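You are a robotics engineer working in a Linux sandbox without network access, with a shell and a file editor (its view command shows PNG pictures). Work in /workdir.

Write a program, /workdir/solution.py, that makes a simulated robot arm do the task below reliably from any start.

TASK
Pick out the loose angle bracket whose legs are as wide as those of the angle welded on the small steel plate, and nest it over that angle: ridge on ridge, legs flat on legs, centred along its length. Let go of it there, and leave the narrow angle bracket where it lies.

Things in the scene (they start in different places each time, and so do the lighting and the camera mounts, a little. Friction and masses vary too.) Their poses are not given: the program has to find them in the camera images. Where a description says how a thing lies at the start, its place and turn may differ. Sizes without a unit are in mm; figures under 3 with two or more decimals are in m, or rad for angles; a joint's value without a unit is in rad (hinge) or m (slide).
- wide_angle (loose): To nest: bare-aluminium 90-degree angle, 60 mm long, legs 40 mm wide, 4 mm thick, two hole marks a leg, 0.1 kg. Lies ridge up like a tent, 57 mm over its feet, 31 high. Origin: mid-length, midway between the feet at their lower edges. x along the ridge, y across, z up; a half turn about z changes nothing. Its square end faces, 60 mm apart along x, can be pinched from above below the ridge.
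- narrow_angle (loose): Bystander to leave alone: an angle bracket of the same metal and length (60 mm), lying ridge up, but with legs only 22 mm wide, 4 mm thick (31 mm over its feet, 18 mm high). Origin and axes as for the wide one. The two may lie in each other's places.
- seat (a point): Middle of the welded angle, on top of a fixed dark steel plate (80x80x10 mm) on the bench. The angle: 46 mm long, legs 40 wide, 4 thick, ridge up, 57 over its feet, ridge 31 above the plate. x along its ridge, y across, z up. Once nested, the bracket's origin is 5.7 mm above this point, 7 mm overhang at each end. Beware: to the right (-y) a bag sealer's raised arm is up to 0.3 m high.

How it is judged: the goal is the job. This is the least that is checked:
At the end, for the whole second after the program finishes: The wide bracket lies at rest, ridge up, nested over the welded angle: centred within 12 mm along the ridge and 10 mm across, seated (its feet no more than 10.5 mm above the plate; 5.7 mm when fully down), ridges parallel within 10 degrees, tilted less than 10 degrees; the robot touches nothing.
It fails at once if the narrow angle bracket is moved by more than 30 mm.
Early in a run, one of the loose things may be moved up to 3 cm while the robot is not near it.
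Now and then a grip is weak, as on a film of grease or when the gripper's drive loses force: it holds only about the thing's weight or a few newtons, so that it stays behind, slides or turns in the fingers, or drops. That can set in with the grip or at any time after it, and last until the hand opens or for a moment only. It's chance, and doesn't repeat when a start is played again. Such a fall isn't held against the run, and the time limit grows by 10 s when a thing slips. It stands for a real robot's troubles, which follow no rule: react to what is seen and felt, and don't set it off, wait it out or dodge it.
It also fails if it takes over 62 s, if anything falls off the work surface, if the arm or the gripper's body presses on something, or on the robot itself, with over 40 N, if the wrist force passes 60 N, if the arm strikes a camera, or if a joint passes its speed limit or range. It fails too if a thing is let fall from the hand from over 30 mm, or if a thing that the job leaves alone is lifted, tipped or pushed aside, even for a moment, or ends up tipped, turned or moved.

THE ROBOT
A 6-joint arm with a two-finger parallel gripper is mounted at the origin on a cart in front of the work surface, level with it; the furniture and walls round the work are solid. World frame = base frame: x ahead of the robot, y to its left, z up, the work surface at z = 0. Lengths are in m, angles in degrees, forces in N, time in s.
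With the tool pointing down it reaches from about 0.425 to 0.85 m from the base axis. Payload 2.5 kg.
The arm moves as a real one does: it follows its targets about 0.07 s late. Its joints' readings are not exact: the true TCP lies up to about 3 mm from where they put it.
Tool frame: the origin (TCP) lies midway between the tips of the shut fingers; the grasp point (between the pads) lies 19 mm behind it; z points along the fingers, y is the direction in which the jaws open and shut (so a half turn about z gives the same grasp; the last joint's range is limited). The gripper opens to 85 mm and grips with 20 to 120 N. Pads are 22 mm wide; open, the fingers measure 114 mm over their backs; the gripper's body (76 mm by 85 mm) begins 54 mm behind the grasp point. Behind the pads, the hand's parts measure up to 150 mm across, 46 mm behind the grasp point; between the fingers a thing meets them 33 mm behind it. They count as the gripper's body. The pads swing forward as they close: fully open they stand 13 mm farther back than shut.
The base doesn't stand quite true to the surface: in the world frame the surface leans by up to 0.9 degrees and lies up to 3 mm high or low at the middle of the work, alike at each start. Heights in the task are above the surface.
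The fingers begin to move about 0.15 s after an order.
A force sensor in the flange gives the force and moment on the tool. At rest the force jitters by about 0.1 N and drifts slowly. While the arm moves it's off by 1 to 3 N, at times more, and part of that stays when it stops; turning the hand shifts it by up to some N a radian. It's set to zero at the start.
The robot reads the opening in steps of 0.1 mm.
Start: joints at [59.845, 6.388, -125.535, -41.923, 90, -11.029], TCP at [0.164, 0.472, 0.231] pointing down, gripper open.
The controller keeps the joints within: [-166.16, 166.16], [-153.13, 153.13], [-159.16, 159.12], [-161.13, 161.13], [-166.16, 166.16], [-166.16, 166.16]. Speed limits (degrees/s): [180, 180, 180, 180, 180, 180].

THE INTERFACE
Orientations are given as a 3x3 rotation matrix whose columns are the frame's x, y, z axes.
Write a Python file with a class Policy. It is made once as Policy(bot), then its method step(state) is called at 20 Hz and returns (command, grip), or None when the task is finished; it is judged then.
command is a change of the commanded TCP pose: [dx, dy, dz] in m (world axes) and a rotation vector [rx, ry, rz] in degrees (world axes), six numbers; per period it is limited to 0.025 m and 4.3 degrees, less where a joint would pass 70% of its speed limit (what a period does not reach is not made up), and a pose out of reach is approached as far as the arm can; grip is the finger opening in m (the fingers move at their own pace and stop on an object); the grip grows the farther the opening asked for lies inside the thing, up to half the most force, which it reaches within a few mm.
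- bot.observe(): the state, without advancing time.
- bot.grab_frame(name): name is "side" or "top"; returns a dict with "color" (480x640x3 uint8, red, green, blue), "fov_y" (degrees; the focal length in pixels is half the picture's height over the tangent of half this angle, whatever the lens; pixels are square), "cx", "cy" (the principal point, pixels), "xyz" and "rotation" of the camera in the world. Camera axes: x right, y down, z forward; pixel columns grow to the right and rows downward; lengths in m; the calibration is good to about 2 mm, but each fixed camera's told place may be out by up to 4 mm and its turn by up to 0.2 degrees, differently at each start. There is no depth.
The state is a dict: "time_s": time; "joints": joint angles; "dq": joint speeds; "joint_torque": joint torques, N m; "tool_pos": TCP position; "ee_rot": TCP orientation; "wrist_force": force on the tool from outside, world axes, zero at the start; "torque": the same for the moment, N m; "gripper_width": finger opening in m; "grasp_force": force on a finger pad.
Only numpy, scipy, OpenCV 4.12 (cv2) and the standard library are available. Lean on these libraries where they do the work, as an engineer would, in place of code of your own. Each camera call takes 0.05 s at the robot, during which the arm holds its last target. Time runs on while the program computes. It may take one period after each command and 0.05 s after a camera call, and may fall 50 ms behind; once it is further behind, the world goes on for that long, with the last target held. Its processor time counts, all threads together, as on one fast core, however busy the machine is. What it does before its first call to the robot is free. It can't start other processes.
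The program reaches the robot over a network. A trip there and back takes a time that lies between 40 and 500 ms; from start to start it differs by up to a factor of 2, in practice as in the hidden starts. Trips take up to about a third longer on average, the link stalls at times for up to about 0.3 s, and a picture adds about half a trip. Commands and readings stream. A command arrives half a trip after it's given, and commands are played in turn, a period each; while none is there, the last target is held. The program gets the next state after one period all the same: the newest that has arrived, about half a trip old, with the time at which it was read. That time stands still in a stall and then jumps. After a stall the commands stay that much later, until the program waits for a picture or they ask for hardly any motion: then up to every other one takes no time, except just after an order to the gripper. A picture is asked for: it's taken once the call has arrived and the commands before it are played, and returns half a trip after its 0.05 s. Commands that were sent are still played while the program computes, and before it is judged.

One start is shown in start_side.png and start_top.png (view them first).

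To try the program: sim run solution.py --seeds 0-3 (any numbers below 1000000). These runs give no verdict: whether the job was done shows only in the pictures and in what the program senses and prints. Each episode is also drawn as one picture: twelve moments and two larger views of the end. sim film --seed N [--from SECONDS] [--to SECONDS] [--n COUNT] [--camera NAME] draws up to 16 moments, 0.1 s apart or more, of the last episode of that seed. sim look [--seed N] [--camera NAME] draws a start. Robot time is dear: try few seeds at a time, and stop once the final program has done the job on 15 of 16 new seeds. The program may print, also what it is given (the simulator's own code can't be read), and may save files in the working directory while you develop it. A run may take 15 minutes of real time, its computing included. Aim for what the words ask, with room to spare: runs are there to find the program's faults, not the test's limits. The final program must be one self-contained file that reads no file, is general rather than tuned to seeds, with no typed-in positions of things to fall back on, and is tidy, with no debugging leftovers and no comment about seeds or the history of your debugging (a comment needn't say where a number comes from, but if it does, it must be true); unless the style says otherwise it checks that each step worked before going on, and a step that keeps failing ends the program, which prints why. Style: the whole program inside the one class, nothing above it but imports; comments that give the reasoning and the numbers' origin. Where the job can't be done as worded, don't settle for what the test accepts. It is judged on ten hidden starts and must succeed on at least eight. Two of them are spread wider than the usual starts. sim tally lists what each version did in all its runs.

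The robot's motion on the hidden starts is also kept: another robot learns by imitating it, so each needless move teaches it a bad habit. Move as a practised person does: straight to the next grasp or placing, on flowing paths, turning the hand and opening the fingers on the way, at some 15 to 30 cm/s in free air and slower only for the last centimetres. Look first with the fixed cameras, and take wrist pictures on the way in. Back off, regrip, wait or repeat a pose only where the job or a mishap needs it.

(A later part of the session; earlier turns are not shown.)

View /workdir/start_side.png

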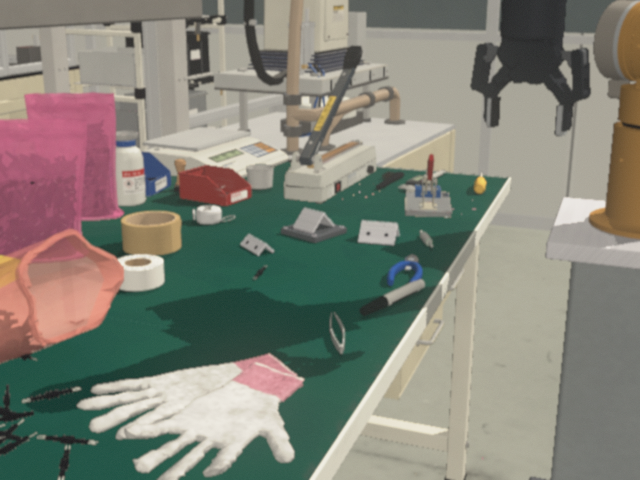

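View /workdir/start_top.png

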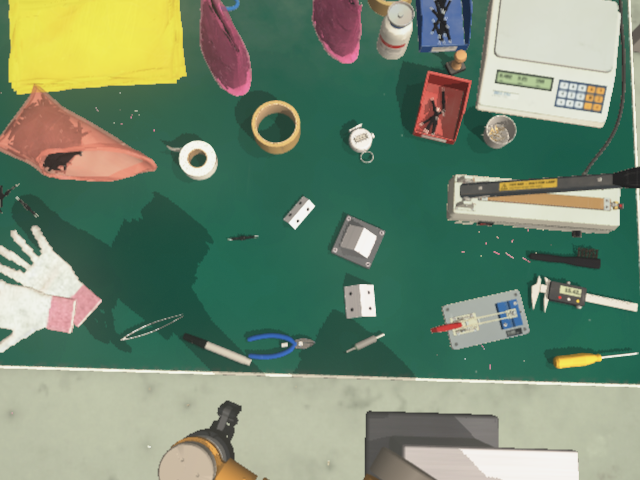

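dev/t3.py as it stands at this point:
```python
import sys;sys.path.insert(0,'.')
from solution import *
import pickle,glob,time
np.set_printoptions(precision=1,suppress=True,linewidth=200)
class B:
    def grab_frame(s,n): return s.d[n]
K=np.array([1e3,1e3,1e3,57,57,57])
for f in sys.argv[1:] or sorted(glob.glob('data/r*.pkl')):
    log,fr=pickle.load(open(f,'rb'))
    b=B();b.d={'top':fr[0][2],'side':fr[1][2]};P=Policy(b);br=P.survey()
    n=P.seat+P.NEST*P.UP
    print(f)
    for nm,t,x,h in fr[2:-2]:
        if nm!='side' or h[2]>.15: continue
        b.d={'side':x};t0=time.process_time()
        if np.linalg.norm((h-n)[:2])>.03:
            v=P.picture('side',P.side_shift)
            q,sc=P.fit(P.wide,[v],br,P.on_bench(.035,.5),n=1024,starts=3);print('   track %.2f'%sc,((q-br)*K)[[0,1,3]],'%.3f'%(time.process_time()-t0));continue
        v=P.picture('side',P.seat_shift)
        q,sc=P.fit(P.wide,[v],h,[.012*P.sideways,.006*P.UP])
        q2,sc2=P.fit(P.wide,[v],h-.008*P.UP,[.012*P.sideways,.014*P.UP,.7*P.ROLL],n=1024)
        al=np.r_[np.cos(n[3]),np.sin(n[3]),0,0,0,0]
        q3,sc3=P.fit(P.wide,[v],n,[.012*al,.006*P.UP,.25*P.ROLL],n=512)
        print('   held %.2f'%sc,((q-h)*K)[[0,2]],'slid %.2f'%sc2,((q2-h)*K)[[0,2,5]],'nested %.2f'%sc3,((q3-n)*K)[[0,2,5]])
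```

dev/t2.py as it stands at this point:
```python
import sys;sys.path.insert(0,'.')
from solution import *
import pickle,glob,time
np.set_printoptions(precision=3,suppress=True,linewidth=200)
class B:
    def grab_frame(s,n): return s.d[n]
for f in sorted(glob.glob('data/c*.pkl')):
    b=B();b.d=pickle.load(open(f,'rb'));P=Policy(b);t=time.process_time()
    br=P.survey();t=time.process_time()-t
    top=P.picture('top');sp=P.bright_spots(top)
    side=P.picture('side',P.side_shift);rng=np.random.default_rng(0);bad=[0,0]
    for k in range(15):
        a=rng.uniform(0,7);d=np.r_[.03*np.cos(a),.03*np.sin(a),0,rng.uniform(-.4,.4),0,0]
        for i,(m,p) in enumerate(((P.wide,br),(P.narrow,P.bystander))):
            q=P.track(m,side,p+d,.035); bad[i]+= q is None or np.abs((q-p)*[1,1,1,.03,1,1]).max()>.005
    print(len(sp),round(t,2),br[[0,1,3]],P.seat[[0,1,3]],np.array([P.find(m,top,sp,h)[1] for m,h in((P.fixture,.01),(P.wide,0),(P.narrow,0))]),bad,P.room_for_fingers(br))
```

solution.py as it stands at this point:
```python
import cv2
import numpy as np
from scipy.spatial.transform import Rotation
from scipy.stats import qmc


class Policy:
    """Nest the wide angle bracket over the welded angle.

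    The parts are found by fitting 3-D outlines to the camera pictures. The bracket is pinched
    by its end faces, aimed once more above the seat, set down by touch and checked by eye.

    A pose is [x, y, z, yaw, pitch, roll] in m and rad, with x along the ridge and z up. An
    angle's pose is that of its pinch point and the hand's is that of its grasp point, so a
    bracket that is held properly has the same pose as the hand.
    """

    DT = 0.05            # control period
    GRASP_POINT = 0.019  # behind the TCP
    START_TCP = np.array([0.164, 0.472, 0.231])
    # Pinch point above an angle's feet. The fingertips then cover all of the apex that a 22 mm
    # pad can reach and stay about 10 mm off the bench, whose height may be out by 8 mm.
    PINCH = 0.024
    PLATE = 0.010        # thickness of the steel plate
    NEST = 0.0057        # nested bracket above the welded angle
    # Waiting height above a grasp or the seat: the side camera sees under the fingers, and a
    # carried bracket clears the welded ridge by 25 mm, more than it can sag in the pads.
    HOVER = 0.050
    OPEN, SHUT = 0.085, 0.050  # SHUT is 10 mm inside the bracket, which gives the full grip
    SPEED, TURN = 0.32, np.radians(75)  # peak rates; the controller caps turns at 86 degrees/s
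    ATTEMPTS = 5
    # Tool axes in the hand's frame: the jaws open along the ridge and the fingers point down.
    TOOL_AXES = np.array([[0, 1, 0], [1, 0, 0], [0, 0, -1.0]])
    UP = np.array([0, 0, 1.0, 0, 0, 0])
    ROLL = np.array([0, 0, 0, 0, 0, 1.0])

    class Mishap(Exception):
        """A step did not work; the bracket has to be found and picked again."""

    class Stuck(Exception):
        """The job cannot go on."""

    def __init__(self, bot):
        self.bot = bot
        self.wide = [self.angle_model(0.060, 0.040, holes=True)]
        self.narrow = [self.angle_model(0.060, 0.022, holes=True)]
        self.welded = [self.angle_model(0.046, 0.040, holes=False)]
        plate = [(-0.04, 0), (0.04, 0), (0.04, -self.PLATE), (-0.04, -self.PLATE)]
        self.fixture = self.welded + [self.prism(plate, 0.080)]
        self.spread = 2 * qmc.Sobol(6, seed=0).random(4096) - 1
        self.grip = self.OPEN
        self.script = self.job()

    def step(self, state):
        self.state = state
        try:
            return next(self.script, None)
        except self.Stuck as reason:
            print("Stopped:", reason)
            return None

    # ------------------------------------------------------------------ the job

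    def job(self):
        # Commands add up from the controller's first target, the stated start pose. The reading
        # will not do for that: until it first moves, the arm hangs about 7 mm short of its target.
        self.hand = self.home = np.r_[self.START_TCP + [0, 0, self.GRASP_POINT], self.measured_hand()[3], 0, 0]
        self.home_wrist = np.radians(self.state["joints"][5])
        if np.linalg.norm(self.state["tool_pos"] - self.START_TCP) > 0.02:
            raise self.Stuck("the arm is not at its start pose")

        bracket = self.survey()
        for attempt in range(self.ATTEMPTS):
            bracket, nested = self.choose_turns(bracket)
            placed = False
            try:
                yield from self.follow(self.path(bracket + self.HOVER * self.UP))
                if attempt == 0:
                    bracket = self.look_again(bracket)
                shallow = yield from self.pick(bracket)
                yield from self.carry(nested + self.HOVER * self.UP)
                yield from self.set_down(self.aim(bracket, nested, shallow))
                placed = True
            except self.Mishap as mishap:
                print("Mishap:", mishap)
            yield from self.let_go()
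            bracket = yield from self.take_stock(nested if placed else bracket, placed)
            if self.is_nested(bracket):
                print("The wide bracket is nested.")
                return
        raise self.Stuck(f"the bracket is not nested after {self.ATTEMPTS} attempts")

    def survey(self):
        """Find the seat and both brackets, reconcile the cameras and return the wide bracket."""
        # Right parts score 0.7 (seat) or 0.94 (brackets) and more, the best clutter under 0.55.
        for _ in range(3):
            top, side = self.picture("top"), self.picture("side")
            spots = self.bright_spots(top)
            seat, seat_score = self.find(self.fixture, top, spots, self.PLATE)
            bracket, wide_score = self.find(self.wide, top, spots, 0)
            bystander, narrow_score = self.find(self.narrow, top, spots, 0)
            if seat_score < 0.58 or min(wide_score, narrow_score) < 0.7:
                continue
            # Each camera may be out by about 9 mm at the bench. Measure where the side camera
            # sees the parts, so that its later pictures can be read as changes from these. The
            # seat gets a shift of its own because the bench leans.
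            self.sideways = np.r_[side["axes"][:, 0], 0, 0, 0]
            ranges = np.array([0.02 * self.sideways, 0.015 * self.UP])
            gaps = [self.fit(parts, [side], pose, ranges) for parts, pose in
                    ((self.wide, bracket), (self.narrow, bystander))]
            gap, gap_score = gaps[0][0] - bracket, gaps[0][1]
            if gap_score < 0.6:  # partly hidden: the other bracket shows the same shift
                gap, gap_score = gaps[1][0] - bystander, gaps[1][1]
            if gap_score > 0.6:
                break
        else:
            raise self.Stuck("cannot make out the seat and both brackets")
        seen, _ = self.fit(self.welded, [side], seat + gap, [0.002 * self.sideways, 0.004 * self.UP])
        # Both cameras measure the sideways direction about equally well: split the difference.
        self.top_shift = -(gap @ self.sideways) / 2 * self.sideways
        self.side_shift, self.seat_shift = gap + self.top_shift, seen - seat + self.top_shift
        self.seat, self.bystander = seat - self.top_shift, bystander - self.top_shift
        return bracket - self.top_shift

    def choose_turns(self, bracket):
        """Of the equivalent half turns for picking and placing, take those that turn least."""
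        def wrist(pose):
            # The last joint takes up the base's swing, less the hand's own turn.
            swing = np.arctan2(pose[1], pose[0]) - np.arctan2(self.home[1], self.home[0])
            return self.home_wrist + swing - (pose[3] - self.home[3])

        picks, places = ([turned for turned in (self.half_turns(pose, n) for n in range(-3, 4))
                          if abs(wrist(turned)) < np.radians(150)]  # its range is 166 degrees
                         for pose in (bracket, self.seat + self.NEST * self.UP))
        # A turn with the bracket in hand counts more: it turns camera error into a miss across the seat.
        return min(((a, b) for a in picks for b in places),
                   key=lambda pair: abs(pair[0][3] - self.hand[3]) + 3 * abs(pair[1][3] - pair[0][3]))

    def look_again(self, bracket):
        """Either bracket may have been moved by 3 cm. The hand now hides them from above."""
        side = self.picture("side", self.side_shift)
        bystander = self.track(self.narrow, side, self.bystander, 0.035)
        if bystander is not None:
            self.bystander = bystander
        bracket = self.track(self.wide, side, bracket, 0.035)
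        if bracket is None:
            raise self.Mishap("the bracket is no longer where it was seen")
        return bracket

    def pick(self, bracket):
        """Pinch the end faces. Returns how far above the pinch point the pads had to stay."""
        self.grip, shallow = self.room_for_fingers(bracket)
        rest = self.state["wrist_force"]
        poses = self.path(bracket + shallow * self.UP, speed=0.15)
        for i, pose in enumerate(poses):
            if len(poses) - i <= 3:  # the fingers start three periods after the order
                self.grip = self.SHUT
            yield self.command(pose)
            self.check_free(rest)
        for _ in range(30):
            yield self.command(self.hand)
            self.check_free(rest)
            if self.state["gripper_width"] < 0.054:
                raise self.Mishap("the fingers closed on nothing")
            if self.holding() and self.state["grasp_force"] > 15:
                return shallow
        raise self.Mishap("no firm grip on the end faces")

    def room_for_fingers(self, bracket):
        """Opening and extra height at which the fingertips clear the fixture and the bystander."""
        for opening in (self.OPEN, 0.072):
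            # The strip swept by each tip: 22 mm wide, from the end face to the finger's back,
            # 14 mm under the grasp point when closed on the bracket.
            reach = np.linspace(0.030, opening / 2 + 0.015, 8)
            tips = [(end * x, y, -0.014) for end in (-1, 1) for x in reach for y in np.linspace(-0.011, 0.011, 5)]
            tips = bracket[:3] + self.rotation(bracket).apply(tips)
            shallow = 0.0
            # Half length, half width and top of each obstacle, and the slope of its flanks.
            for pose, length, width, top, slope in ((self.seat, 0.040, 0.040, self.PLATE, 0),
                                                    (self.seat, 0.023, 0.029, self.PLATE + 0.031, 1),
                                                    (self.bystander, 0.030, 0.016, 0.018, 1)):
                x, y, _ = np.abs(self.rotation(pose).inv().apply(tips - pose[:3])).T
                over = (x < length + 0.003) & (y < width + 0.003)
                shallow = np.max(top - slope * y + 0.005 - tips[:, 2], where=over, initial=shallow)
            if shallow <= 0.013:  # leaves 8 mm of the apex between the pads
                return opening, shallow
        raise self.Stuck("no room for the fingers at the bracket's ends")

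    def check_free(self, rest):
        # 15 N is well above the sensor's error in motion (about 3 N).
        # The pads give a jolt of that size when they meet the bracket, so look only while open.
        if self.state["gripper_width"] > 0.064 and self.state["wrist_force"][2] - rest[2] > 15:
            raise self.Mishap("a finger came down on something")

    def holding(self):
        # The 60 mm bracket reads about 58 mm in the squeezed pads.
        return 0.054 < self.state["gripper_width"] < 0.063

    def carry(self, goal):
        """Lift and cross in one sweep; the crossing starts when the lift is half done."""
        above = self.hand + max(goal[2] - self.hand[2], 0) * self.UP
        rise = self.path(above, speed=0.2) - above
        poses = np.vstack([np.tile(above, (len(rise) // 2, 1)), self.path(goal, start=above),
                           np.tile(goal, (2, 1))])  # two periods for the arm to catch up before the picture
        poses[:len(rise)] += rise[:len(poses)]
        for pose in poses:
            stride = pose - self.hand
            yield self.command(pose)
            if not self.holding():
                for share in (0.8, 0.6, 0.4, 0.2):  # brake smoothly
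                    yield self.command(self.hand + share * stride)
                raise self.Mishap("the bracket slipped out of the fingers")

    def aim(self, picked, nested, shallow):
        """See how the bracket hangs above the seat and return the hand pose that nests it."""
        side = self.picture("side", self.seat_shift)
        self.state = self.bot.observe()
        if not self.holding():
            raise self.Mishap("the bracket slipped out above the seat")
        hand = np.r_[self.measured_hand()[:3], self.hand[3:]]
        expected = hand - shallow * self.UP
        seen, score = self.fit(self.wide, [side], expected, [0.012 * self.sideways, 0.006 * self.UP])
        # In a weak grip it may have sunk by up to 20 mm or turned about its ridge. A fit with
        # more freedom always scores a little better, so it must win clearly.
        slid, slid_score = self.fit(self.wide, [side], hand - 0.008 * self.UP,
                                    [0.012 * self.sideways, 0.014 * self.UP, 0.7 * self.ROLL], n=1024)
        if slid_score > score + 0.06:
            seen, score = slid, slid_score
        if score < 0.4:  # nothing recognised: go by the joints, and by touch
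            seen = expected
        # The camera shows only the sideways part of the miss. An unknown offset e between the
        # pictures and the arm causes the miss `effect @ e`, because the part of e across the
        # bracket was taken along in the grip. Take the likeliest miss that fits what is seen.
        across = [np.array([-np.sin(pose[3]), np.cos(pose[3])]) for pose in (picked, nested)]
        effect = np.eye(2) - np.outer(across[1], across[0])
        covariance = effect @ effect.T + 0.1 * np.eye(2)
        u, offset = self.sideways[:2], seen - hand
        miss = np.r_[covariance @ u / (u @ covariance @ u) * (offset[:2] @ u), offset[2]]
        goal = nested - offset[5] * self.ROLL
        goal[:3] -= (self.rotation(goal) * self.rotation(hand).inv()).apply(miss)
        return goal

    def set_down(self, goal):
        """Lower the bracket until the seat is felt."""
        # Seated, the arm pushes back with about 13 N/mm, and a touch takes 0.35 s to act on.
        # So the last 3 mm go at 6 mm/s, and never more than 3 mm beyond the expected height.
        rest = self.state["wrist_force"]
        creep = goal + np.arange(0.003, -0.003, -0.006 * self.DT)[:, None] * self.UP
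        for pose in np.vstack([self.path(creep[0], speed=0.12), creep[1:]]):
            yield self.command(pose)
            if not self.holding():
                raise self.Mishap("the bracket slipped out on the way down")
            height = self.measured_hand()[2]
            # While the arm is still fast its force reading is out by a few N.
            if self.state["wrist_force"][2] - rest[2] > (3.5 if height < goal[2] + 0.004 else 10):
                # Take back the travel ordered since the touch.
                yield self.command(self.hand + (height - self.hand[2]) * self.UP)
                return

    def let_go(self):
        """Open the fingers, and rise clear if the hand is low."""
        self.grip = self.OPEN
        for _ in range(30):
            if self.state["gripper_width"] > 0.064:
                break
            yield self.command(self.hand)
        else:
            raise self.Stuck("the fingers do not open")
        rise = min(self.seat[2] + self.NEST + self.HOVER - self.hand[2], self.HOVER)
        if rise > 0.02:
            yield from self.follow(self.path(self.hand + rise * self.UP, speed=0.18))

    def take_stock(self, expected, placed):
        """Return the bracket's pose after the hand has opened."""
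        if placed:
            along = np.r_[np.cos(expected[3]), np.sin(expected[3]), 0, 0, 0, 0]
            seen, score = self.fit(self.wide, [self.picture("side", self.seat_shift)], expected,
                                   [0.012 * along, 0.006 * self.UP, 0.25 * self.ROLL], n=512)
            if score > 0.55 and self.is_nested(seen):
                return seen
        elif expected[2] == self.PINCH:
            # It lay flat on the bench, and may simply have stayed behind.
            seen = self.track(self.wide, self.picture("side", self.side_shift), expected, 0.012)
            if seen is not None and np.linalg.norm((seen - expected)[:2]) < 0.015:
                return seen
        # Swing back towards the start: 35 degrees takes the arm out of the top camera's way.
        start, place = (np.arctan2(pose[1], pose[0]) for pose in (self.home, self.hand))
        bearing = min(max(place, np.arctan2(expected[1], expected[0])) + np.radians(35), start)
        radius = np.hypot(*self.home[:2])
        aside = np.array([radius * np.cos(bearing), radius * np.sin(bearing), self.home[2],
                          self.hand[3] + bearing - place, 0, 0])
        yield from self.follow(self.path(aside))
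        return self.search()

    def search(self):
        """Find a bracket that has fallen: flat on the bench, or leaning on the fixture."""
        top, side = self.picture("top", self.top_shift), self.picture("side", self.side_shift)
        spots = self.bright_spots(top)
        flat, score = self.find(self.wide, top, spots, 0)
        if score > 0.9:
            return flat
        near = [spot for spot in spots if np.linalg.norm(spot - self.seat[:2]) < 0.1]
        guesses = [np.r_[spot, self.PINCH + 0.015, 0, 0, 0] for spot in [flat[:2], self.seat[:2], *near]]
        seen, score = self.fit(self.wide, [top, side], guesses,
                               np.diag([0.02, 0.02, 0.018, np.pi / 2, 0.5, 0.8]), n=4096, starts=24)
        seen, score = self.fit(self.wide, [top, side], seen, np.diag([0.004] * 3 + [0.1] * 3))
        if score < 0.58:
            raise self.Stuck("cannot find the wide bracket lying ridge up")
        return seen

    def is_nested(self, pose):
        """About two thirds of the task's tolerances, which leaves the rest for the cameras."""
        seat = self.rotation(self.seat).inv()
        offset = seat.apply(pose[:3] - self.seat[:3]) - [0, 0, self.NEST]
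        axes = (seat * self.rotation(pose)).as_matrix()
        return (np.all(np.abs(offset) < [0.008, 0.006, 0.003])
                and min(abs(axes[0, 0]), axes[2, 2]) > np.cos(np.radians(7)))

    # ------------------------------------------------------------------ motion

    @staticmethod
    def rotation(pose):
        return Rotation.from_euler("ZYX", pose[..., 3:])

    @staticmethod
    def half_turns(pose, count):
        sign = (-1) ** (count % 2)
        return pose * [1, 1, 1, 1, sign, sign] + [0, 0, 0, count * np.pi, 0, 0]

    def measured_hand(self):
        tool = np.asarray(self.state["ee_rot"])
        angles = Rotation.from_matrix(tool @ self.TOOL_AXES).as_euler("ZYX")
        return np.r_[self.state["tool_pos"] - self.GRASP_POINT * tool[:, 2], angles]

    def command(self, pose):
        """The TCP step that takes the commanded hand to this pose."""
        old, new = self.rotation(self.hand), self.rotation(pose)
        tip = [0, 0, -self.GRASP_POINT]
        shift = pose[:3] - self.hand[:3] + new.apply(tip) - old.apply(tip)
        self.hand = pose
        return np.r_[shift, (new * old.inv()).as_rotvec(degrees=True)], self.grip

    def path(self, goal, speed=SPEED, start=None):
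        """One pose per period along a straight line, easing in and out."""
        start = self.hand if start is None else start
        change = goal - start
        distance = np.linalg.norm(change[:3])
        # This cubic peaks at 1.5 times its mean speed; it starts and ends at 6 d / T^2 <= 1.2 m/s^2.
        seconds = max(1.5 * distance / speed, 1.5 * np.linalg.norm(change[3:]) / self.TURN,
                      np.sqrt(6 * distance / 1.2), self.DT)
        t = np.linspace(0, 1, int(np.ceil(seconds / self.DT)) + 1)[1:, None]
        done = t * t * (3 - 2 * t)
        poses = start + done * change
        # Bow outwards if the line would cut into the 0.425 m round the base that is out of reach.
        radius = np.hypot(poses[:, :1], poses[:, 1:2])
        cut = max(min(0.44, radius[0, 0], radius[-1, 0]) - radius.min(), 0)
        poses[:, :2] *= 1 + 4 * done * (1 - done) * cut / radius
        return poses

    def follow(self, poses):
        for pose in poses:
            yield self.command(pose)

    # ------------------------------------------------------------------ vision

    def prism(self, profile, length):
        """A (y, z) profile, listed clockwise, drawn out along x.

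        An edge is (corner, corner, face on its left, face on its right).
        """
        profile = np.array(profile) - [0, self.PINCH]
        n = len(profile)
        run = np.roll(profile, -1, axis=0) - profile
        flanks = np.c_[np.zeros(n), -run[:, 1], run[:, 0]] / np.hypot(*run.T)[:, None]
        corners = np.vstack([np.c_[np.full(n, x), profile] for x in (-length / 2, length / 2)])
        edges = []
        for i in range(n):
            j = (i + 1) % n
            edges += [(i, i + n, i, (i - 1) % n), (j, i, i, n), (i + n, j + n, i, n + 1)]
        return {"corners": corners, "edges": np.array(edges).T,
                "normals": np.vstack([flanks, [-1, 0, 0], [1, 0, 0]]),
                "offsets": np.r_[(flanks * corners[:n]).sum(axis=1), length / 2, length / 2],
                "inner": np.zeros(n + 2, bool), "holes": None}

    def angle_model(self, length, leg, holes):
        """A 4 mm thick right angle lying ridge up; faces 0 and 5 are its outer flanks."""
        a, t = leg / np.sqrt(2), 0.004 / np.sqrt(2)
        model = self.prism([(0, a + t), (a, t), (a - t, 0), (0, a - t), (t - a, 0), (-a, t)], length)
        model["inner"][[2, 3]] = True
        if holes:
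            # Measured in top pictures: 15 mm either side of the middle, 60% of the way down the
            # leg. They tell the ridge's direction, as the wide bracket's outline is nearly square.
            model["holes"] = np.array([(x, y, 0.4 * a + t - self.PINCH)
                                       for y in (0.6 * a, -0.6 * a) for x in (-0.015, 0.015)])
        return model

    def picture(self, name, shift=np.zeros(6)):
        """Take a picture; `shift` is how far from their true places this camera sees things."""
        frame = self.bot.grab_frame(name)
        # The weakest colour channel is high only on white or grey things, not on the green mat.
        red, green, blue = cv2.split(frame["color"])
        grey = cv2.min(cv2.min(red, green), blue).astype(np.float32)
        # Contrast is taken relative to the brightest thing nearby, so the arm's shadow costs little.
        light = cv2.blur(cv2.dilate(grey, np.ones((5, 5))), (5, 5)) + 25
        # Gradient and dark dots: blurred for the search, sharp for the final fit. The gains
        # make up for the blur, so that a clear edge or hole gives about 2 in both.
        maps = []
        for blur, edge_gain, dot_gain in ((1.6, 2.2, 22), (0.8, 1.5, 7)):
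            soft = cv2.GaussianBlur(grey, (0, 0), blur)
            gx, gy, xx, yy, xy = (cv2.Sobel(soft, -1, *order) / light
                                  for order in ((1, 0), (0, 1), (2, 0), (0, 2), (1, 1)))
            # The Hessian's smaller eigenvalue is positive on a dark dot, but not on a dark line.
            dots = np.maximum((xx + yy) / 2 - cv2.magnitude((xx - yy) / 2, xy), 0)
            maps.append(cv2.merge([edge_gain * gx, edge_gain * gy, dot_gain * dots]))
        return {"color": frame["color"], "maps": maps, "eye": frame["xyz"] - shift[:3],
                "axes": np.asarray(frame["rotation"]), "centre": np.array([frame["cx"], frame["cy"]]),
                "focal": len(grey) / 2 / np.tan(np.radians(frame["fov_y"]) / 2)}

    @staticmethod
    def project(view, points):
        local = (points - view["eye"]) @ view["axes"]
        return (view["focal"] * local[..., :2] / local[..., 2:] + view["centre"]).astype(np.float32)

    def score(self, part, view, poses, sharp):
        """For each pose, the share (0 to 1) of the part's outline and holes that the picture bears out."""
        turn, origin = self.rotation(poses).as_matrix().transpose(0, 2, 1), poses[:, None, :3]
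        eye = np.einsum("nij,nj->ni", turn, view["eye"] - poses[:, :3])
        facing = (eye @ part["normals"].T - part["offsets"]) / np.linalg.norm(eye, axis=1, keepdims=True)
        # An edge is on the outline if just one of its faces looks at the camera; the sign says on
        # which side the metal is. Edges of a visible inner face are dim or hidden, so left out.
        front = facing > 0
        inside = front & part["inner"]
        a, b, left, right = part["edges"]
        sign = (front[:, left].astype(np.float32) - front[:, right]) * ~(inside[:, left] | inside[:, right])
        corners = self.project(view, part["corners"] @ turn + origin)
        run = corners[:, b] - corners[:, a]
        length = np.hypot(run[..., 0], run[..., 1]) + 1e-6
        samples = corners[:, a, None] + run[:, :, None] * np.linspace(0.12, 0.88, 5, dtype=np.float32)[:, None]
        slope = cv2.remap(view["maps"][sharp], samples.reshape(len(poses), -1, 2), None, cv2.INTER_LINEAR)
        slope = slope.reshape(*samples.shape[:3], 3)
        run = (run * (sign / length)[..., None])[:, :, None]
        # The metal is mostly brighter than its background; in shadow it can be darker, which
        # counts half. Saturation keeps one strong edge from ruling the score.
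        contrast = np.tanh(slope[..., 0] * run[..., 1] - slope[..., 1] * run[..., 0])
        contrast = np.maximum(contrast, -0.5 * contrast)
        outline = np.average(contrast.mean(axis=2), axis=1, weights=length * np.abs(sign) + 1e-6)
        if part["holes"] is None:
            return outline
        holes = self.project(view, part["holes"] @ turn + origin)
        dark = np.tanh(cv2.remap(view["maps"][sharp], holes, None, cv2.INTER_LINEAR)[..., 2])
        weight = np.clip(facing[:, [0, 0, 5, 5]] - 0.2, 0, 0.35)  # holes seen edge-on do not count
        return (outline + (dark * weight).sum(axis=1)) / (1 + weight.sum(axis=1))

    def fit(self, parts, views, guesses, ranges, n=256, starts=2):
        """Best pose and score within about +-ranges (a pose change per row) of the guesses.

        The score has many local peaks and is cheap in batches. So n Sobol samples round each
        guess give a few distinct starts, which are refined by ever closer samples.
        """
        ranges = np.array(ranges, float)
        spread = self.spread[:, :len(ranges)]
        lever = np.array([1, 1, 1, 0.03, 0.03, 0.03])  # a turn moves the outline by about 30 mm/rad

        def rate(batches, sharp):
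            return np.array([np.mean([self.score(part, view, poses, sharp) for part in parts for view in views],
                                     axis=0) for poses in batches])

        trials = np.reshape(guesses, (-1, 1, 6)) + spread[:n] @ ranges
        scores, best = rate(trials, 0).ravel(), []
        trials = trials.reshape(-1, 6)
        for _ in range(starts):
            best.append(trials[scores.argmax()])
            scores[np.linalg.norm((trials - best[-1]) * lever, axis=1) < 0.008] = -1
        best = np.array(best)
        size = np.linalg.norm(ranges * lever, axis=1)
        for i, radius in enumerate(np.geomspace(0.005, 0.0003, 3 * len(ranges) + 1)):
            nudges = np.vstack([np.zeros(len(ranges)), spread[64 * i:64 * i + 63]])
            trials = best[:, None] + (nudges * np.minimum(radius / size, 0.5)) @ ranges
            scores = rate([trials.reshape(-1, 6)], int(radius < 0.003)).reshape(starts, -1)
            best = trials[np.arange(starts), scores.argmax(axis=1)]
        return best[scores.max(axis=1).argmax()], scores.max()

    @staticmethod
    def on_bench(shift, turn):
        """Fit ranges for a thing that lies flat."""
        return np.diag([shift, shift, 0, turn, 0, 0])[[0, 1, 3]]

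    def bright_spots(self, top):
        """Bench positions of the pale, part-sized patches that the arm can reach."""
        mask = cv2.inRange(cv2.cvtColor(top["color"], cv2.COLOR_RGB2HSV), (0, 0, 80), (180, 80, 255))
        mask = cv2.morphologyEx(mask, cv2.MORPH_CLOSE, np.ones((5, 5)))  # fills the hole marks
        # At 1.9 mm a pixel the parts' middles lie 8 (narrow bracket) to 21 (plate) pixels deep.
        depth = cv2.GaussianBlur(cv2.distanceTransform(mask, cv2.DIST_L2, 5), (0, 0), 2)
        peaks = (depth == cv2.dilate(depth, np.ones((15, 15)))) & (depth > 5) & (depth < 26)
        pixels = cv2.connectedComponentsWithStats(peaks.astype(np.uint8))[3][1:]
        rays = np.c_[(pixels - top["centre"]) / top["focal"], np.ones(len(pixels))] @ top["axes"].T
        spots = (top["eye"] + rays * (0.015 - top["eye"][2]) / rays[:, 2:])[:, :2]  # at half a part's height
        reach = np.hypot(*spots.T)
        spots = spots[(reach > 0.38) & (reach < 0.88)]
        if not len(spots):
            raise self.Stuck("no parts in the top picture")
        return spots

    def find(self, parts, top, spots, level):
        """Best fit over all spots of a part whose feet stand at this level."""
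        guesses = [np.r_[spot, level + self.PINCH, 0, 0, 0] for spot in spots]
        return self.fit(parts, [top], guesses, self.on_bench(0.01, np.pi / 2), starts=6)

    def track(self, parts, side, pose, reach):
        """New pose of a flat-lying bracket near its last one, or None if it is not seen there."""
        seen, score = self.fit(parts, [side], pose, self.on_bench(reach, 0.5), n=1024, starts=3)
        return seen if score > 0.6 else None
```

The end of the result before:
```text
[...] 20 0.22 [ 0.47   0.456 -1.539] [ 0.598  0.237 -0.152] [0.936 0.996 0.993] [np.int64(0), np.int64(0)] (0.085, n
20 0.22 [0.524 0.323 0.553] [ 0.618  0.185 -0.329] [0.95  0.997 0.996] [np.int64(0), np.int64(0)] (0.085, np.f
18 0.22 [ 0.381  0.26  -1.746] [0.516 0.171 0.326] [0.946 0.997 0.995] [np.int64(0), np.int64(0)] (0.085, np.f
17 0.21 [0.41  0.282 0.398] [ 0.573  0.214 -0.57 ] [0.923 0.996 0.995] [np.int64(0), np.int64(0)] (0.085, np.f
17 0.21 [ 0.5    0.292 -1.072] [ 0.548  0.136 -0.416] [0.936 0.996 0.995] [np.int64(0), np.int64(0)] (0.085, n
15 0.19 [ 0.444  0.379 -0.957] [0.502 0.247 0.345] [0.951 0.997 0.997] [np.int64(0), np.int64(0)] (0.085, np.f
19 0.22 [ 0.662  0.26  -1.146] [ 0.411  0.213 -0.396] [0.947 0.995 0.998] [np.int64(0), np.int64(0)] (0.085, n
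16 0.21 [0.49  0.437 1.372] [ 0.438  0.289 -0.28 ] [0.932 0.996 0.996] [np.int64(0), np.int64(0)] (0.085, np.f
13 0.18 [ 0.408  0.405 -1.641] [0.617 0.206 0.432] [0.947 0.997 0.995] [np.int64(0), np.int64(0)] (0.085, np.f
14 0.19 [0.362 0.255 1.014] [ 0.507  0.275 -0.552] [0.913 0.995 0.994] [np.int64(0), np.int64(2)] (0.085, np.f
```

```bash
cd /workdir; sed -i 's/((1.6, 2.2, 22), (0.8, 1.5, 7))/((1.6, 1.7, 18), (0.8, 1.1, 6))/' solution.py
python3 - <<'E'
s=open('dev/t2.py').read()
s=s[:s.index("    print(len(sp)")]+"""    o=[]
    for m,h,p in((P.fixture,.01,P.seat),(P.wide,0,br),(P.narrow,0,P.bystander)):
        o+=[P.find(m,top,sp,h)[1],P.find(m,top,sp[np.linalg.norm(sp-p[:2],axis=1)>.04],h)[1]]
    o+=[P.fit(P.wide,[side],br,P.on_bench(.003,.1))[1], P.fit(P.wide,[side],br+[.06,0,0,0,0,0],P.on_bench(.035,.5),n=1024,starts=3)[1]]
    print(np.array(o).round(2),[int(x) for x in bad])
"""
open('dev/t2.py','w').write(s)
E
python3 dev/t3.py; python3 dev/t2.py
```

```text
data/r290531.pkl
   track 0.91 [-0.6  0.2 -1.4] 0.027
   held 0.74 [-3.2  0.7] slid 0.74 [-3.3  0.4  1.3] nested 0.37 [-11.1  -4.9 -18.6]
   held 0.21 [ 2.4 -1.1] slid 0.33 [-8.3 14.8 27.8] nested 0.75 [0.1 0.1 0.5]
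data/r299198.pkl
   track 0.91 [-0.   0.3 -2.3] 0.027
   held 0.80 [-1.4  3.5] slid 0.80 [-1.4  3.5  0.5] nested 0.41 [ 13.1  -7.1 -11.3]
   held 0.23 [0.6 9.3] slid 0.33 [14.5  7.1 19.4] nested 0.84 [3.2 0.2 2.1]
data/r299480.pkl
   track 0.96 [14.9  9.   0.5] 0.024
   held 0.67 [5.  2.6] slid 0.67 [4.9 2.3 1. ] nested 0.39 [-4.1 -7.3  0.1]
   held 0.20 [-1.4  3.7] slid 0.36 [ 3.4 12.1 12.7] nested 0.80 [-2.   0.3 -0. ]
data/r312801.pkl
   track 0.93 [ 0.8 -0.6  2.2] 0.026
   held 0.82 [1.6 4.1] slid 0.83 [1.4 3.7 1.7] nested 0.45 [-0.2 -7.3 -3.6]
   held 0.24 [-11.6   5.6] slid 0.25 [-11.5 -10.1 -17.3] nested 0.87 [ 1.4  0.3 -0.4]
data/r314981.pkl
   track 0.79 [21.2 -7.2 -0.4] 0.031
   held 0.55 [-0.3  3.3] slid 0.55 [-0.2  3.7 -1.7] nested 0.41 [-10.1  -5.9 -28.1]
   held 0.26 [-7.  -2.2] slid 0.26 [-7.  -2.4  2.1] nested 0.67 [-0.7  0.4  1.4]
data/r315062.pkl
   track 0.93 [-0.2  0.9  1.1] 0.028
   held 0.79 [0.1 1. ] slid 0.80 [0.2 0.6 2.9] nested 0.35 [-5.9 -5.7 -5.1]
   held 0.22 [ 4.3 -5.7] slid 0.22 [  3.3  -1.5 -20.4] nested 0.80 [ 0.   0.4 -4.7]
data/r316852.pkl
   track 0.93 [0.1 0.1 0.3] 0.024
   held 0.65 [-2.8  0.6] slid 0.65 [-2.9  0.5  0.1] nested 0.43 [ 8.4 -6.1 -0.7]
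   held 0.17 [-4.2  5.3] slid 0.32 [ -8.8 -17.4 -39.5] nested 0.76 [-0.5 -0.4  0.8]
data/r316899.pkl
   track 0.91 [-0.3  0.6 -0. ] 0.027
   held 0.61 [1.2 1.2] slid 0.61 [ 1.3  1.3 -0.7] nested 0.36 [ -9.9  -3.7 -22.1]
   held 0.33 [ 6.6 13.4] slid 0.33 [ 5.3  8.6 15. ] nested 0.72 [ 1.8 -0.5  3. ]
[0.86 0.46 0.99 0.43 0.99 0.48 0.93 0.41] [0, 0]
[0.86 0.46 0.98 0.55 0.98 0.51 0.93 0.3 ] [0, 0]
[0.81 0.48 0.99 0.51 0.98 0.54 0.95 0.45] [0, 0]
[0.85 0.48 0.99 0.45 0.98 0.48 0.96 0.41] [0, 0]
[0.87 0.46 0.98 0.46 0.98 0.52 0.94 0.26] [0, 0]
[0.88 0.47 0.99 0.47 0.99 0.51 0.96 0.47] [0, 0]
[0.86 0.43 0.98 0.44 0.98 0.48 0.92 0.25] [0, 0]
[0.88 0.49 0.99 0.47 0.99 0.5  0.96 0.41] [0, 0]
[0.87 0.46 0.99 0.4  0.98 0.52 0.88 0.25] [0, 0]
[0.85 0.47 0.98 0.42 0.98 0.5  0.96 0.41] [0, 0]
[0.86 0.45 0.98 0.48 0.98 0.51 0.82 0.4 ] [0, 0]
[0.88 0.46 0.99 0.46 0.99 0.51 0.9  0.43] [0, 0]
[0.87 0.47 0.98 0.49 0.99 0.49 0.93 0.4 ] [0, 0]
[0.85 0.46 0.98 0.44 0.98 0.52 0.86 0.38] [0, 0]
[0.87 0.46 0.99 0.46 0.98 0.5  0.91 0.28] [0, 0]
[0.82 0.46 0.98 0.45 0.98 0.5  0.93 0.47] [0, 0]
```

```bash
cd /workdir; python3 - <<'E'
s=open('solution.py').read()
def R(a,b):
    global s
    assert s.count(a)==1,a
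    s=s.replace(a,b)
R("# Right parts score 0.7 (seat) or 0.94 (brackets) and more, the best clutter under 0.55.","# From above the seat scores 0.8 or more, a bracket 0.95 or more, and clutter up to 0.55.")
R("seat_score < 0.58 or min(wide_score, narrow_score) < 0.7","seat_score < 0.65 or min(wide_score, narrow_score) < 0.75")
R("if score < 0.4:  # nothing recognised: go by the joints, and by touch","if score < 0.44:  # an empty hand scores up to 0.36: go by the joints, and by touch")
R("poses = self.path(bracket + shallow * self.UP, speed=0.15)","poses = self.descent(bracket + shallow * self.UP, 0.15)")
R("self.path(creep[0], speed=0.12)","self.descent(creep[0], 0.12)")
a=s.index("        above = self.hand + max(goal");b=s.index("        for pose in poses:\n            stride")
s=s[:a]+'''        above = self.hand + max(goal[2] - self.hand[2], 0) * self.UP
        rise = self.path(above, speed=0.2)
        poses = self.blend(rise, self.path(goal, start=above), len(rise) // 2)
        poses = np.vstack([poses, goal, goal])  # two periods for the arm to catch up before the picture
'''+s[b:]
R('''    def follow(self''','''    @staticmethod
    def blend(first, second, overlap):
        """Round the corner between two paths by running them together for some periods."""
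        overlap = min(overlap, len(first), len(second))
        split = len(first) - overlap
        return np.vstack([first[:split], first[split:] + second[:overlap] - first[-1], second[overlap:]])

    def descent(self, goal, speed):
        """Down to the goal, with any shift and turn finished by half way, before parts can meet."""
        above = goal + (self.hand[2] - goal[2]) * self.UP
        down = self.path(goal, speed, start=above)
        return self.blend(self.path(above), down, len(down) // 2)

    def follow(self''')
R('''        bracket = self.track(self.wide, side, bracket, 0.035)
        if bracket is None:
            raise self.Mishap("the bracket is no longer where it was seen")
        return bracket
''','''        seen = self.track(self.wide, side, bracket, 0.035)
        if seen is None:
            raise self.Mishap("the bracket is no longer where it was seen")
        # The side view is good to about 2 mm and 3 degrees; within that, trust the top view.
        return bracket if np.all(np.abs(seen - bracket)[:4] < [0.002, 0.002, 0.002, 0.06]) else seen
''')
R("if score > 0.9:\n","if score > 0.95:\n")
open('solution.py','w').write(s)
E
rm data/r*.pkl; cat solution.py dev/wrap.py > dev/run.py; sim run dev/run.py --seeds 16-27 | grep -v drawn
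```

```text
seed 16: ran (12.26 s, 0.15 s of it while the program computed)
  peaks (forces smoothed over 0.04 s; joint_speed as a share of its limit): {'wrist_N': 9.1, 'joint_speed': 0.55}
  printed:
      2.3 track 0.97 [-0.4  2.3  0.   3.1  0.   0. ]
      2.3 track 0.84 [ -7.5 -16.    0.    0.8   0.    0. ]
    /workdir/data/r289450.pkl
      5.8 aim 0.63 [-1.2 -0.4  1.8  0.   0.   0. ]
      5.8 aim 0.64 [-1.7 -0.6  8.   0.   0.   6.6]
      touch [0.77 1.69 3.93] cmd 3.9
      7.8 take_stock 0.61 [ 1.2 -0.2  0.6  0.   0.  -0.8]
    The wide bracket is nested.
    done at 7.8
    FINAL along/across [ 1.78 -0.33] yaw -0.6 score 0.94
seed 17: ran (12.63 s, 0.17 s of it while the program computed)
  peaks (forces smoothed over 0.04 s; joint_speed as a share of its limit): {'wrist_N': 16.98, 'joint_speed': 0.32}
  printed:
      2.4 track 0.96 [ 0.4 -1.8  0.   1.8  0.   0. ]
      2.4 track 0.95 [-0.4  0.7  0.  -0.6  0.   0. ]
    /workdir/data/r312470.pkl
      5.5 aim 0.67 [-3.8 -1.4  1.2  0.   0.   0. ]
      5.5 aim 0.67 [-3.7 -1.3  8.4  0.   0.   3.1]
      touch [ 0.67 -0.4   0.78] cmd 0.8
      8.2 take_stock 0.71 [-0.2  0.  -0.9  0.   0.   2.4]
    The wide bracket is nested.
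    done at 8.2
    FINAL along/across [-0.13  0.24] yaw 0.2 score 0.93
seed 18: ran (11.41 s, 0.17 s of it while the program computed)
  peaks (forces smoothed over 0.04 s; joint_speed as a share of its limit): {'wrist_N': 14.3, 'joint_speed': 0.27}
  printed:
      2.1 track 0.96 [-0.4  0.4  0.   0.8  0.   0. ]
      2.1 track 0.90 [-0.5  1.2  0.   0.9  0.   0. ]
    /workdir/data/r284500.pkl
      5.2 aim 0.64 [-1.2 -0.4 -1.1  0.   0.   0. ]
      5.2 aim 0.64 [-1.2 -0.4  6.9  0.   0.   0.3]
      touch [ 0.09 -0.04 -1.11] cmd -0.9
      7.7 take_stock 0.81 [-0.8  0.4  0.1  0.   0.   0.6]
    The wide bracket is nested.
    done at 7.7
    FINAL along/across [0.62 0.  ] yaw 0.1 score 0.91
seed 19: ran (12.36 s, 0.18 s of it while the program computed)
  peaks (forces smoothed over 0.04 s; joint_speed as a share of its limit): {'wrist_N': 4.94, 'joint_speed': 0.34}
  printed:
      2.4 track 0.95 [ 0.8 -1.4  0.   1.6  0.   0. ]
      2.4 track 0.87 [-0.1 -0.6  0.   1.7  0.   0. ]
    /workdir/data/r294562.pkl
      5.6 aim 0.64 [0.1 0.1 0.9 0.  0.  0. ]
      5.6 aim 0.64 [0.  0.  8.7 0.  0.  1.1]
      touch [ 0.22  0.53 -0.42] cmd -2.7
      8.0 take_stock 0.64 [-2.   1.2 -0.6  0.   0.   0.5]
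    The wide bracket is nested.
    done at 8.0
    FINAL along/across [-1.02 -0.13] yaw -0.7 score 0.94
seed 20: ran (12.04 s, 0.15 s of it while the program computed)
  peaks (forces smoothed over 0.04 s; joint_speed as a share of its limit): {'wrist_N': 12.35, 'joint_speed': 0.46}
  printed:
      2.5 track 0.91 [ 0.6 -0.9  0.   0.8  0.   0. ]
      2.5 track 0.89 [0.4 0.1 0.  0.9 0.  0. ]
    /workdir/data/r320526.pkl
      5.5 aim 0.84 [-0.5 -0.2  1.3  0.   0.   0. ]
      5.5 aim 0.84 [-0.5 -0.2  9.8  0.   0.  -2.2]
      touch [0.47 1.39 1.82] cmd 2.1
      8.0 take_stock 0.76 [ 1.8  0.1  1.1  0.   0.  -1.4]
    The wide bracket is nested.
    done at 8.0
    FINAL along/across [1.26 0.28] yaw -0.5 score 0.89
seed 21: ran (12.27 s, 0.17 s of it while the program computed)
  peaks (forces smoothed over 0.04 s; joint_speed as a share of its limit): {'wrist_N': 20.52, 'joint_speed': 0.41}
  printed:
      2.4 track 0.96 [ 0.8 -0.3  0.   3.2  0.   0. ]
      2.4 track 0.94 [-0.   0.5  0.   0.3  0.   0. ]
    /workdir/data/r313156.pkl
      5.7 aim 0.79 [-2.7 -0.9 -0.9  0.   0.   0. ]
      5.7 aim 0.79 [-2.7 -0.9  7.1  0.   0.   0.3]
      touch [-0.11  0.27 -0.82] cmd -2.7
      8.2 take_stock 0.77 [-0.3  0.2 -0.   0.   0.  -1.6]
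    The wide bracket is nested.
    done at 8.2
    FINAL along/across [0.81 0.07] yaw -0.6 score 0.91
seed 22: ran (13.28 s, 0.16 s of it while the program computed)
  peaks (forces smoothed over 0.04 s; joint_speed as a share of its limit): {'wrist_N': 16.59, 'joint_speed': 0.34}
  printed:
      2.5 track 0.90 [ 0.6 -1.1  0.   1.6  0.   0. ]
      2.5 track 0.84 [-0.3  0.9  0.   0.3  0.   0. ]
    /workdir/data/r317823.pkl
      6.3 aim 0.69 [-3.5 -1.3  0.4  0.   0.   0. ]
      6.3 aim 0.69 [ -3.6  -1.3   5.1   0.    0.  -10.6]
      touch [0.51 0.73 1.1 ] cmd 1.2
      8.9 take_stock 0.81 [ 1.   0.2 -0.9  0.   0.  -5.6]
    The wide bracket is nested.
    done at 8.9
    FINAL along/across [ 1.19 -0.38] yaw -0.8 score 0.91
seed 23: ran (11.85 s, 0.18 s of it while the program computed)
  peaks (forces smoothed over 0.04 s; joint_speed as a share of its limit): {'wrist_N': 14.98, 'joint_speed': 0.27}
  printed:
    /workdir/data/r297715.pkl
      2.7 track 0.96 [ 0.5 -1.6  0.   1.1  0.   0. ]
      2.7 track 0.95 [ 11.2 -20.6   0.    0.5   0.    0. ]
      5.4 aim 0.85 [0.8 0.3 0.5 0.  0.  0. ]
      5.4 aim 0.85 [0.8 0.3 8.5 0.  0.  0.3]
      touch [ 0.44  0.24 -0.08] cmd -0.0
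      7.8 take_stock 0.85 [ 0.8 -0.4  0.5  0.   0.  -2.6]
    The wide bracket is nested.
    done at 7.8
    FINAL along/across [ 0.58 -0.28] yaw 0.2 score 0.94
seed 24: ran (12.27 s, 0.17 s of it while the program computed)
  peaks (forces smoothed over 0.04 s; joint_speed as a share of its limit): {'wrist_N': 12.93, 'joint_speed': 0.34}
  printed:
    /workdir/data/r313664.pkl
      3.1 track 0.97 [0.8 2.3 0.  3.1 0.  0. ]
      3.1 track 0.94 [-11.  -27.6   0.   -3.7   0.    0. ]
      6.3 aim 0.88 [-4.7 -1.6 -1.2  0.   0.   0. ]
      6.3 aim 0.88 [-4.8 -1.7  6.5  0.   0.   1.4]
      touch [0.5  0.24 0.35] cmd 0.4
      8.6 take_stock 0.83 [1.4 0.  0.4 0.  0.  0.9]
    The wide bracket is nested.
    done at 8.6
    FINAL along/across [ 1.31 -0.12] yaw 0.7 score 0.94
seed 25: ran (12.34 s, 0.2 s of it while the program computed)
  peaks (forces smoothed over 0.04 s; joint_speed as a share of its limit): {'wrist_N': 9.84, 'joint_speed': 0.48}
  printed:
      2.5 track 0.94 [ 0.3 -0.9  0.  -0.9  0.   0. ]
      2.5 track 0.87 [ 0.1 -0.5  0.  -2.5  0.   0. ]
    /workdir/data/r296559.pkl
      5.6 aim 0.82 [-2.  -0.7 -0.2  0.   0.   0. ]
      5.6 aim 0.82 [-2.1 -0.7  7.5  0.   0.   0.9]
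      touch [ 0.92 -0.09  0.33] cmd 0.4
      7.9 take_stock 0.78 [ 0.6 -0.1  0.   0.   0.   1.2]
    The wide bracket is nested.
    done at 7.9
    FINAL along/across [0.61 0.11] yaw -0.1 score 0.94
seed 26: ran (13.67 s, 0.67 s of it while the program computed)
  peaks (forces smoothed over 0.04 s; joint_speed as a share of its limit): {'wrist_N': 10.38, 'joint_speed': 0.37}
  printed:
    /workdir/data/r294908.pkl
      2.5 track 0.85 [0.4 0.1 0.  2.5 0.  0. ]
      2.5 track 0.90 [-0.4  0.4  0.  -0.7  0.   0. ]
      5.4 aim 0.72 [-3.3 -1.3  1.8  0.   0.   0. ]
      5.4 aim 0.72 [-3.4 -1.3  8.8  0.   0.   3.7]
      touch [ 1.07 -0.37  1.45] cmd 1.6
      7.7 take_stock 0.77 [ 0.8  0.2 -1.7  0.   0.   7.6]
      9.8 search 0.88 [-2.7  0.6 -1.2 14.8 -1.   2.8]
      9.8 search 0.88 [-0.   0.4  0.2  0.1  0.  -0.6]
    The wide bracket is nested.
    done at 9.8
    FINAL along/across [0.27 0.09] yaw -0.6 score 0.92
seed 27: ran (12.76 s, 0.17 s of it while the program computed)
  peaks (forces smoothed over 0.04 s; joint_speed as a share of its limit): {'wrist_N': 12.56, 'joint_speed': 0.44}
  printed:
    /workdir/data/r301670.pkl
      2.8 track 0.93 [ 1.4 -1.7  0.   1.1  0.   0. ]
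      2.8 track 0.84 [ 11.9 -25.5   0.    1.7   0.    0. ]
      5.8 aim 0.76 [-0.7 -0.3 -1.2  0.   0.   0. ]
      5.8 aim 0.76 [-0.9 -0.3  6.5  0.   0.   2.6]
      touch [-0.09  0.25 -0.63] cmd -2.7
      8.5 take_stock 0.79 [ 0.9 -0.2  0.1  0.   0.  -0.9]
    The wide bracket is nested.
    done at 8.5
    FINAL along/across [ 1.61 -0.37] yaw -0.4 score 0.93
12 run
```

```bash
cd /workdir; python3 - <<'E'
import pickle,glob,numpy as np
for f in sorted(glob.glob('data/r*.pkl')):
    log,fr=pickle.load(open(f,'rb'))
    g=[(st['grasp_force'],st['gripper_width']*1e3) for st,h,gr,m in log if gr<.06 and st['gripper_width']<.0595]
    g=np.array(g)[2:];print(f,g.min(0).round(1),g.max(0).round(1))
s=open('solution.py').read()
def R(a,b):
    global s
    assert s.count(a)==1,a
    s=s.replace(a,b)
R('''            seen, score = self.fit(self.wide, [self.picture("side", self.seat_shift)], expected,
                                   [0.012 * along, 0.006 * self.UP, 0.25 * self.ROLL], n=512)
            if score > 0.55 and self.is_nested(seen):
''','''            side, ranges = self.picture("side", self.seat_shift), [0.012 * along, 0.006 * self.UP]
            seen, score = self.plainer(self.fit(self.wide, [side], expected, ranges),
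                                       self.fit(self.wide, [side], expected, ranges + [0.4 * self.ROLL], n=512))
            if score > 0.52 and self.is_nested(seen):  # the bare welded angle scores up to 0.45
''')
a=s.index("        seen, score = self.fit(self.wide, [side], expected, [0.012 * self.sideways");b=s.index("        if score < 0.44")
s=s[:a]+'''        # In a weak grip it may have sunk by up to 20 mm or turned about its ridge.
        seen, score = self.plainer(
            self.fit(self.wide, [side], expected, [0.012 * self.sideways, 0.006 * self.UP]),
            self.fit(self.wide, [side], hand - 0.008 * self.UP,
                     [0.012 * self.sideways, 0.014 * self.UP, 0.7 * self.ROLL], n=1024))
'''+s[b:]
R('''    @staticmethod
    def on_bench''','''    @staticmethod
    def plainer(plain, free):
        """Choose between two fits. One with more freedom always gains a little, so must win clearly."""
        return free if free[1] > plain[1] + 0.05 else plain

    @staticmethod
    def on_bench''')
open('solution.py','w').write(s)
E
cat > dev/fault.py <<'E'

_W=Policy
class Policy(_W):
    n=0;k=None;done=False
    def carry(s,goal):
        if s.done: yield from super().carry(goal); return
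        s.done=True;d0=np.linalg.norm((goal-s.hand)[:2]);z0=s.hand[2];fired=0
        for c,g in super().carry(goal):
            d=np.linalg.norm((goal-s.hand)[:2])
            if MODE=='drop' and (fired or d<ARG):
                fired+=1; g=.066 if fired<7 else g
            if MODE=='weak' and (fired or d<ARG[0]):
                fired+=1; g=ARG[1] if fired<ARG[2] else g
            yield c,g
    def aim(s,a,b,c):
        g=super().aim(a,b,c)
        if MODE=='off' and not s.n:
            g[:3]+=s.rotation(b).apply(ARG);s.n=1
        return g
    def step(s,st):
        try: return super().step(st)
        finally:
            if len(s.log)%10==0 and hasattr(s,'fn'): pass
E
t(){ (cat solution.py dev/wrap.py; echo "MODE,ARG=$1"; cat dev/fault.py) > dev/runf.py; echo "== $1"; sim run dev/runf.py --seeds $2; }
t "'off',[0,.007,0]" 30; t "'off',[.003,-.009,0]" 31; t "'drop',1" 32;  t "'drop',.13" 33; t "'drop',.08" 34; t "'drop',.04" 35
```

```text
data/r284500.pkl [64.2 58.4] [64.5 58.4]
data/r289450.pkl [64.2 58.3] [64.9 58.4]
data/r294562.pkl [25.2 58.4] [64.2 59.4]
data/r294908.pkl [64.2 58.4] [64.6 58.4]
data/r296559.pkl [64.2 58.3] [64.7 58.3]
data/r297715.pkl [64.3 58.4] [64.8 58.4]
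data/r301670.pkl [64.1 58.3] [64.3 58.3]
data/r312470.pkl [64.3 58.4] [64.8 58.4]
data/r313156.pkl [64.1 58.4] [64.2 58.4]
data/r313664.pkl [63.5 58.3] [64.  58.4]
data/r317823.pkl [64.2 58.3] [64.6 58.3]
data/r320526.pkl [64.1 58.4] [64.6 58.4]
== 'off',[0,.007,0]
seed 30: ran (12.15 s, 0.19 s of it while the program computed)
  peaks (forces smoothed over 0.04 s; joint_speed as a share of its limit): {'wrist_N': 18.7, 'joint_speed': 0.35}
  printed:
      2.5 track 0.96 [ 1.4 -2.   0.  -0.3  0.   0. ]
      2.5 track 0.96 [-0.2 -0.1  0.  -0.7  0.   0. ]
    /workdir/data/r281802.pkl
      5.8 aim 0.67 [-1.2 -0.5  0.2  0.   0.   0. ]
      5.8 aim 0.67 [-1.6 -0.6  7.8  0.   0.   1.1]
      touch [ 2.51 -3.41  5.3 ] cmd 5.8
      7.6 take_stock 0.74 [2.1 0.2 0.7 0.  0.  0. ]
      7.6 take_stock 0.74 [2.  0.2 0.5 0.  0.  1.8]
    The wide bracket is nested.
    done at 7.6
    FINAL along/across [ 2.25 -0.02] yaw -0.0 score 0.95
seed 30 drawn, picture: /workdir/pics/film_40_30.png
1 run
== 'off',[.003,-.009,0]
seed 31: ran (13.07 s, 0.19 s of it while the program computed)
  peaks (forces smoothed over 0.04 s; joint_speed as a share of its limit): {'wrist_N': 21.08, 'joint_speed': 0.26}
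  printed:
    /workdir/data/r284307.pkl
      3.1 track 0.94 [ 0.1  2.2  0.  -1.   0.   0. ]
      3.1 track 0.90 [-15.7   8.6   0.    0.4   0.    0. ]
      6.4 aim 0.62 [-1.2 -0.4 -0.1  0.   0.   0. ]
      6.4 aim 0.64 [-1.6 -0.6  6.1  0.   0.   7.4]
      touch [1.79 4.47 5.68] cmd 6.8
      8.2 take_stock 0.73 [ 5.3 -0.2  0.1  0.   0.   0. ]
      8.2 take_stock 0.73 [ 5.2 -0.2 -0.5  0.   0.   2.4]
    The wide bracket is nested.
    done at 8.2
    FINAL along/across [ 5.05 -0.78] yaw 0.4 score 0.92
seed 31 drawn, picture: /workdir/pics/film_41_31.png
1 run
== 'drop',1
seed 32: ran (17.89 s, 0.14 s of it while the program computed)
  peaks (forces smoothed over 0.04 s; joint_speed as a share of its limit): {'wrist_N': 7.9, 'joint_speed': 0.28}
  printed:
      2.3 track 0.95 [-1.9  2.8  0.   0.5  0.   0. ]
      2.3 track 0.93 [-0.1  1.2  0.   0.4  0.   0. ]
    /workdir/data/r307961.pkl
    Mishap: the bracket slipped out of the fingers
      11.5 aim 0.81 [-2.  -0.7  0.   0.   0.   0. ]
      11.5 aim 0.81 [-2.2 -0.8  7.9  0.   0.   0.7]
      touch [-0.15  0.4  -0.79] cmd -2.7
      14.0 take_stock 0.79 [ 0.  -0.  -0.4  0.   0.   0. ]
      14.0 take_stock 0.80 [ 0.5 -0.1 -0.5  0.   0.  -4.4]
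    The wide bracket is nested.
    done at 14.0
    FINAL along/across [ 0.56 -0.24] yaw -0.3 score 0.92
seed 32 drawn, picture: /workdir/pics/film_42_32.png
1 run
== 'drop',.13
seed 33: ran (18.72 s, 0.12 s of it while the program computed)
  peaks (forces smoothed over 0.04 s; joint_speed as a share of its limit): {'wrist_N': 8.0, 'joint_speed': 0.32}
  printed:
    /workdir/data/r315103.pkl
      3.1 track 0.91 [ 0.2  0.9  0.  -0.2  0.   0. ]
      3.1 track 0.93 [ 1.1 16.8  0.  -1.1  0.   0. ]
    Mishap: the bracket slipped out of the fingers
      12.1 aim 0.65 [-0.5 -0.2  1.5  0.   0.   0. ]
      12.1 aim 0.67 [  0.2   0.1  12.2   0.    0.  -12.9]
      touch [0.44 1.03 1.6 ] cmd 1.9
      14.6 take_stock 0.82 [-0.2  0.1  0.2  0.   0.   0. ]
      14.6 take_stock 0.82 [-0.3  0.1  0.1  0.   0.   0.5]
    The wide bracket is nested.
    done at 14.6
    FINAL along/across [-0.25 -0.  ] yaw 0.1 score 0.93
seed 33 drawn, picture: /workdir/pics/film_43_33.png
1 run
== 'drop',.08
seed 34: ran (18.62 s, 0.15 s of it while the program computed)
  peaks (forces smoothed over 0.04 s; joint_speed as a share of its limit): {'wrist_N': 10.83, 'joint_speed': 0.55}
  printed:
      2.2 track 0.96 [ 0.8 -2.   0.  -2.3  0.   0. ]
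      2.2 track 0.89 [0.1 0.9 0.  0.8 0.  0. ]
    /workdir/data/r316322.pkl
    Mishap: the bracket slipped out of the fingers
      12.1 aim 0.80 [-4.3 -1.5 -0.1  0.   0.   0. ]
      12.1 aim 0.82 [-4.4 -1.6  6.   0.   0.   7.7]
      touch [0.59 0.64 0.31] cmd 0.3
      14.4 take_stock 0.86 [-0.3 -0.1  0.1  0.   0.   0. ]
      14.4 take_stock 0.86 [-0.3 -0.1 -0.4  0.   0.   2.5]
    The wide bracket is nested.
    done at 14.4
    FINAL along/across [0.04 0.35] yaw 0.2 score 0.93
seed 34 drawn, picture: /workdir/pics/film_44_34.png
1 run
== 'drop',.04
seed 35: ran (11.94 s, 0.72 s of it while the program computed)
  peaks (forces smoothed over 0.04 s; joint_speed as a share of its limit): {'wrist_N': 5.04, 'joint_speed': 0.52}
  printed:
      2.6 track 0.95 [ 0.2 -3.1  0.  -0.2  0.   0. ]
      2.6 track 0.91 [19.5 -5.   0.   1.9  0.   0. ]
    /workdir/data/r309194.pkl
    Mishap: the bracket slipped out above the seat
      8.1 search 0.85 [-3.4  2.1  1.3 30.2 -0.2 -0.3]
      8.1 search 0.85 [ 0.3 -0.3 -0.2 -0.   0.2  0.6]
    The wide bracket is nested.
    done at 8.1
    FINAL along/across [-4.11  0.45] yaw 1.1 score 0.90
seed 35 drawn, picture: /workdir/pics/film_45_35.png
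1 run
```

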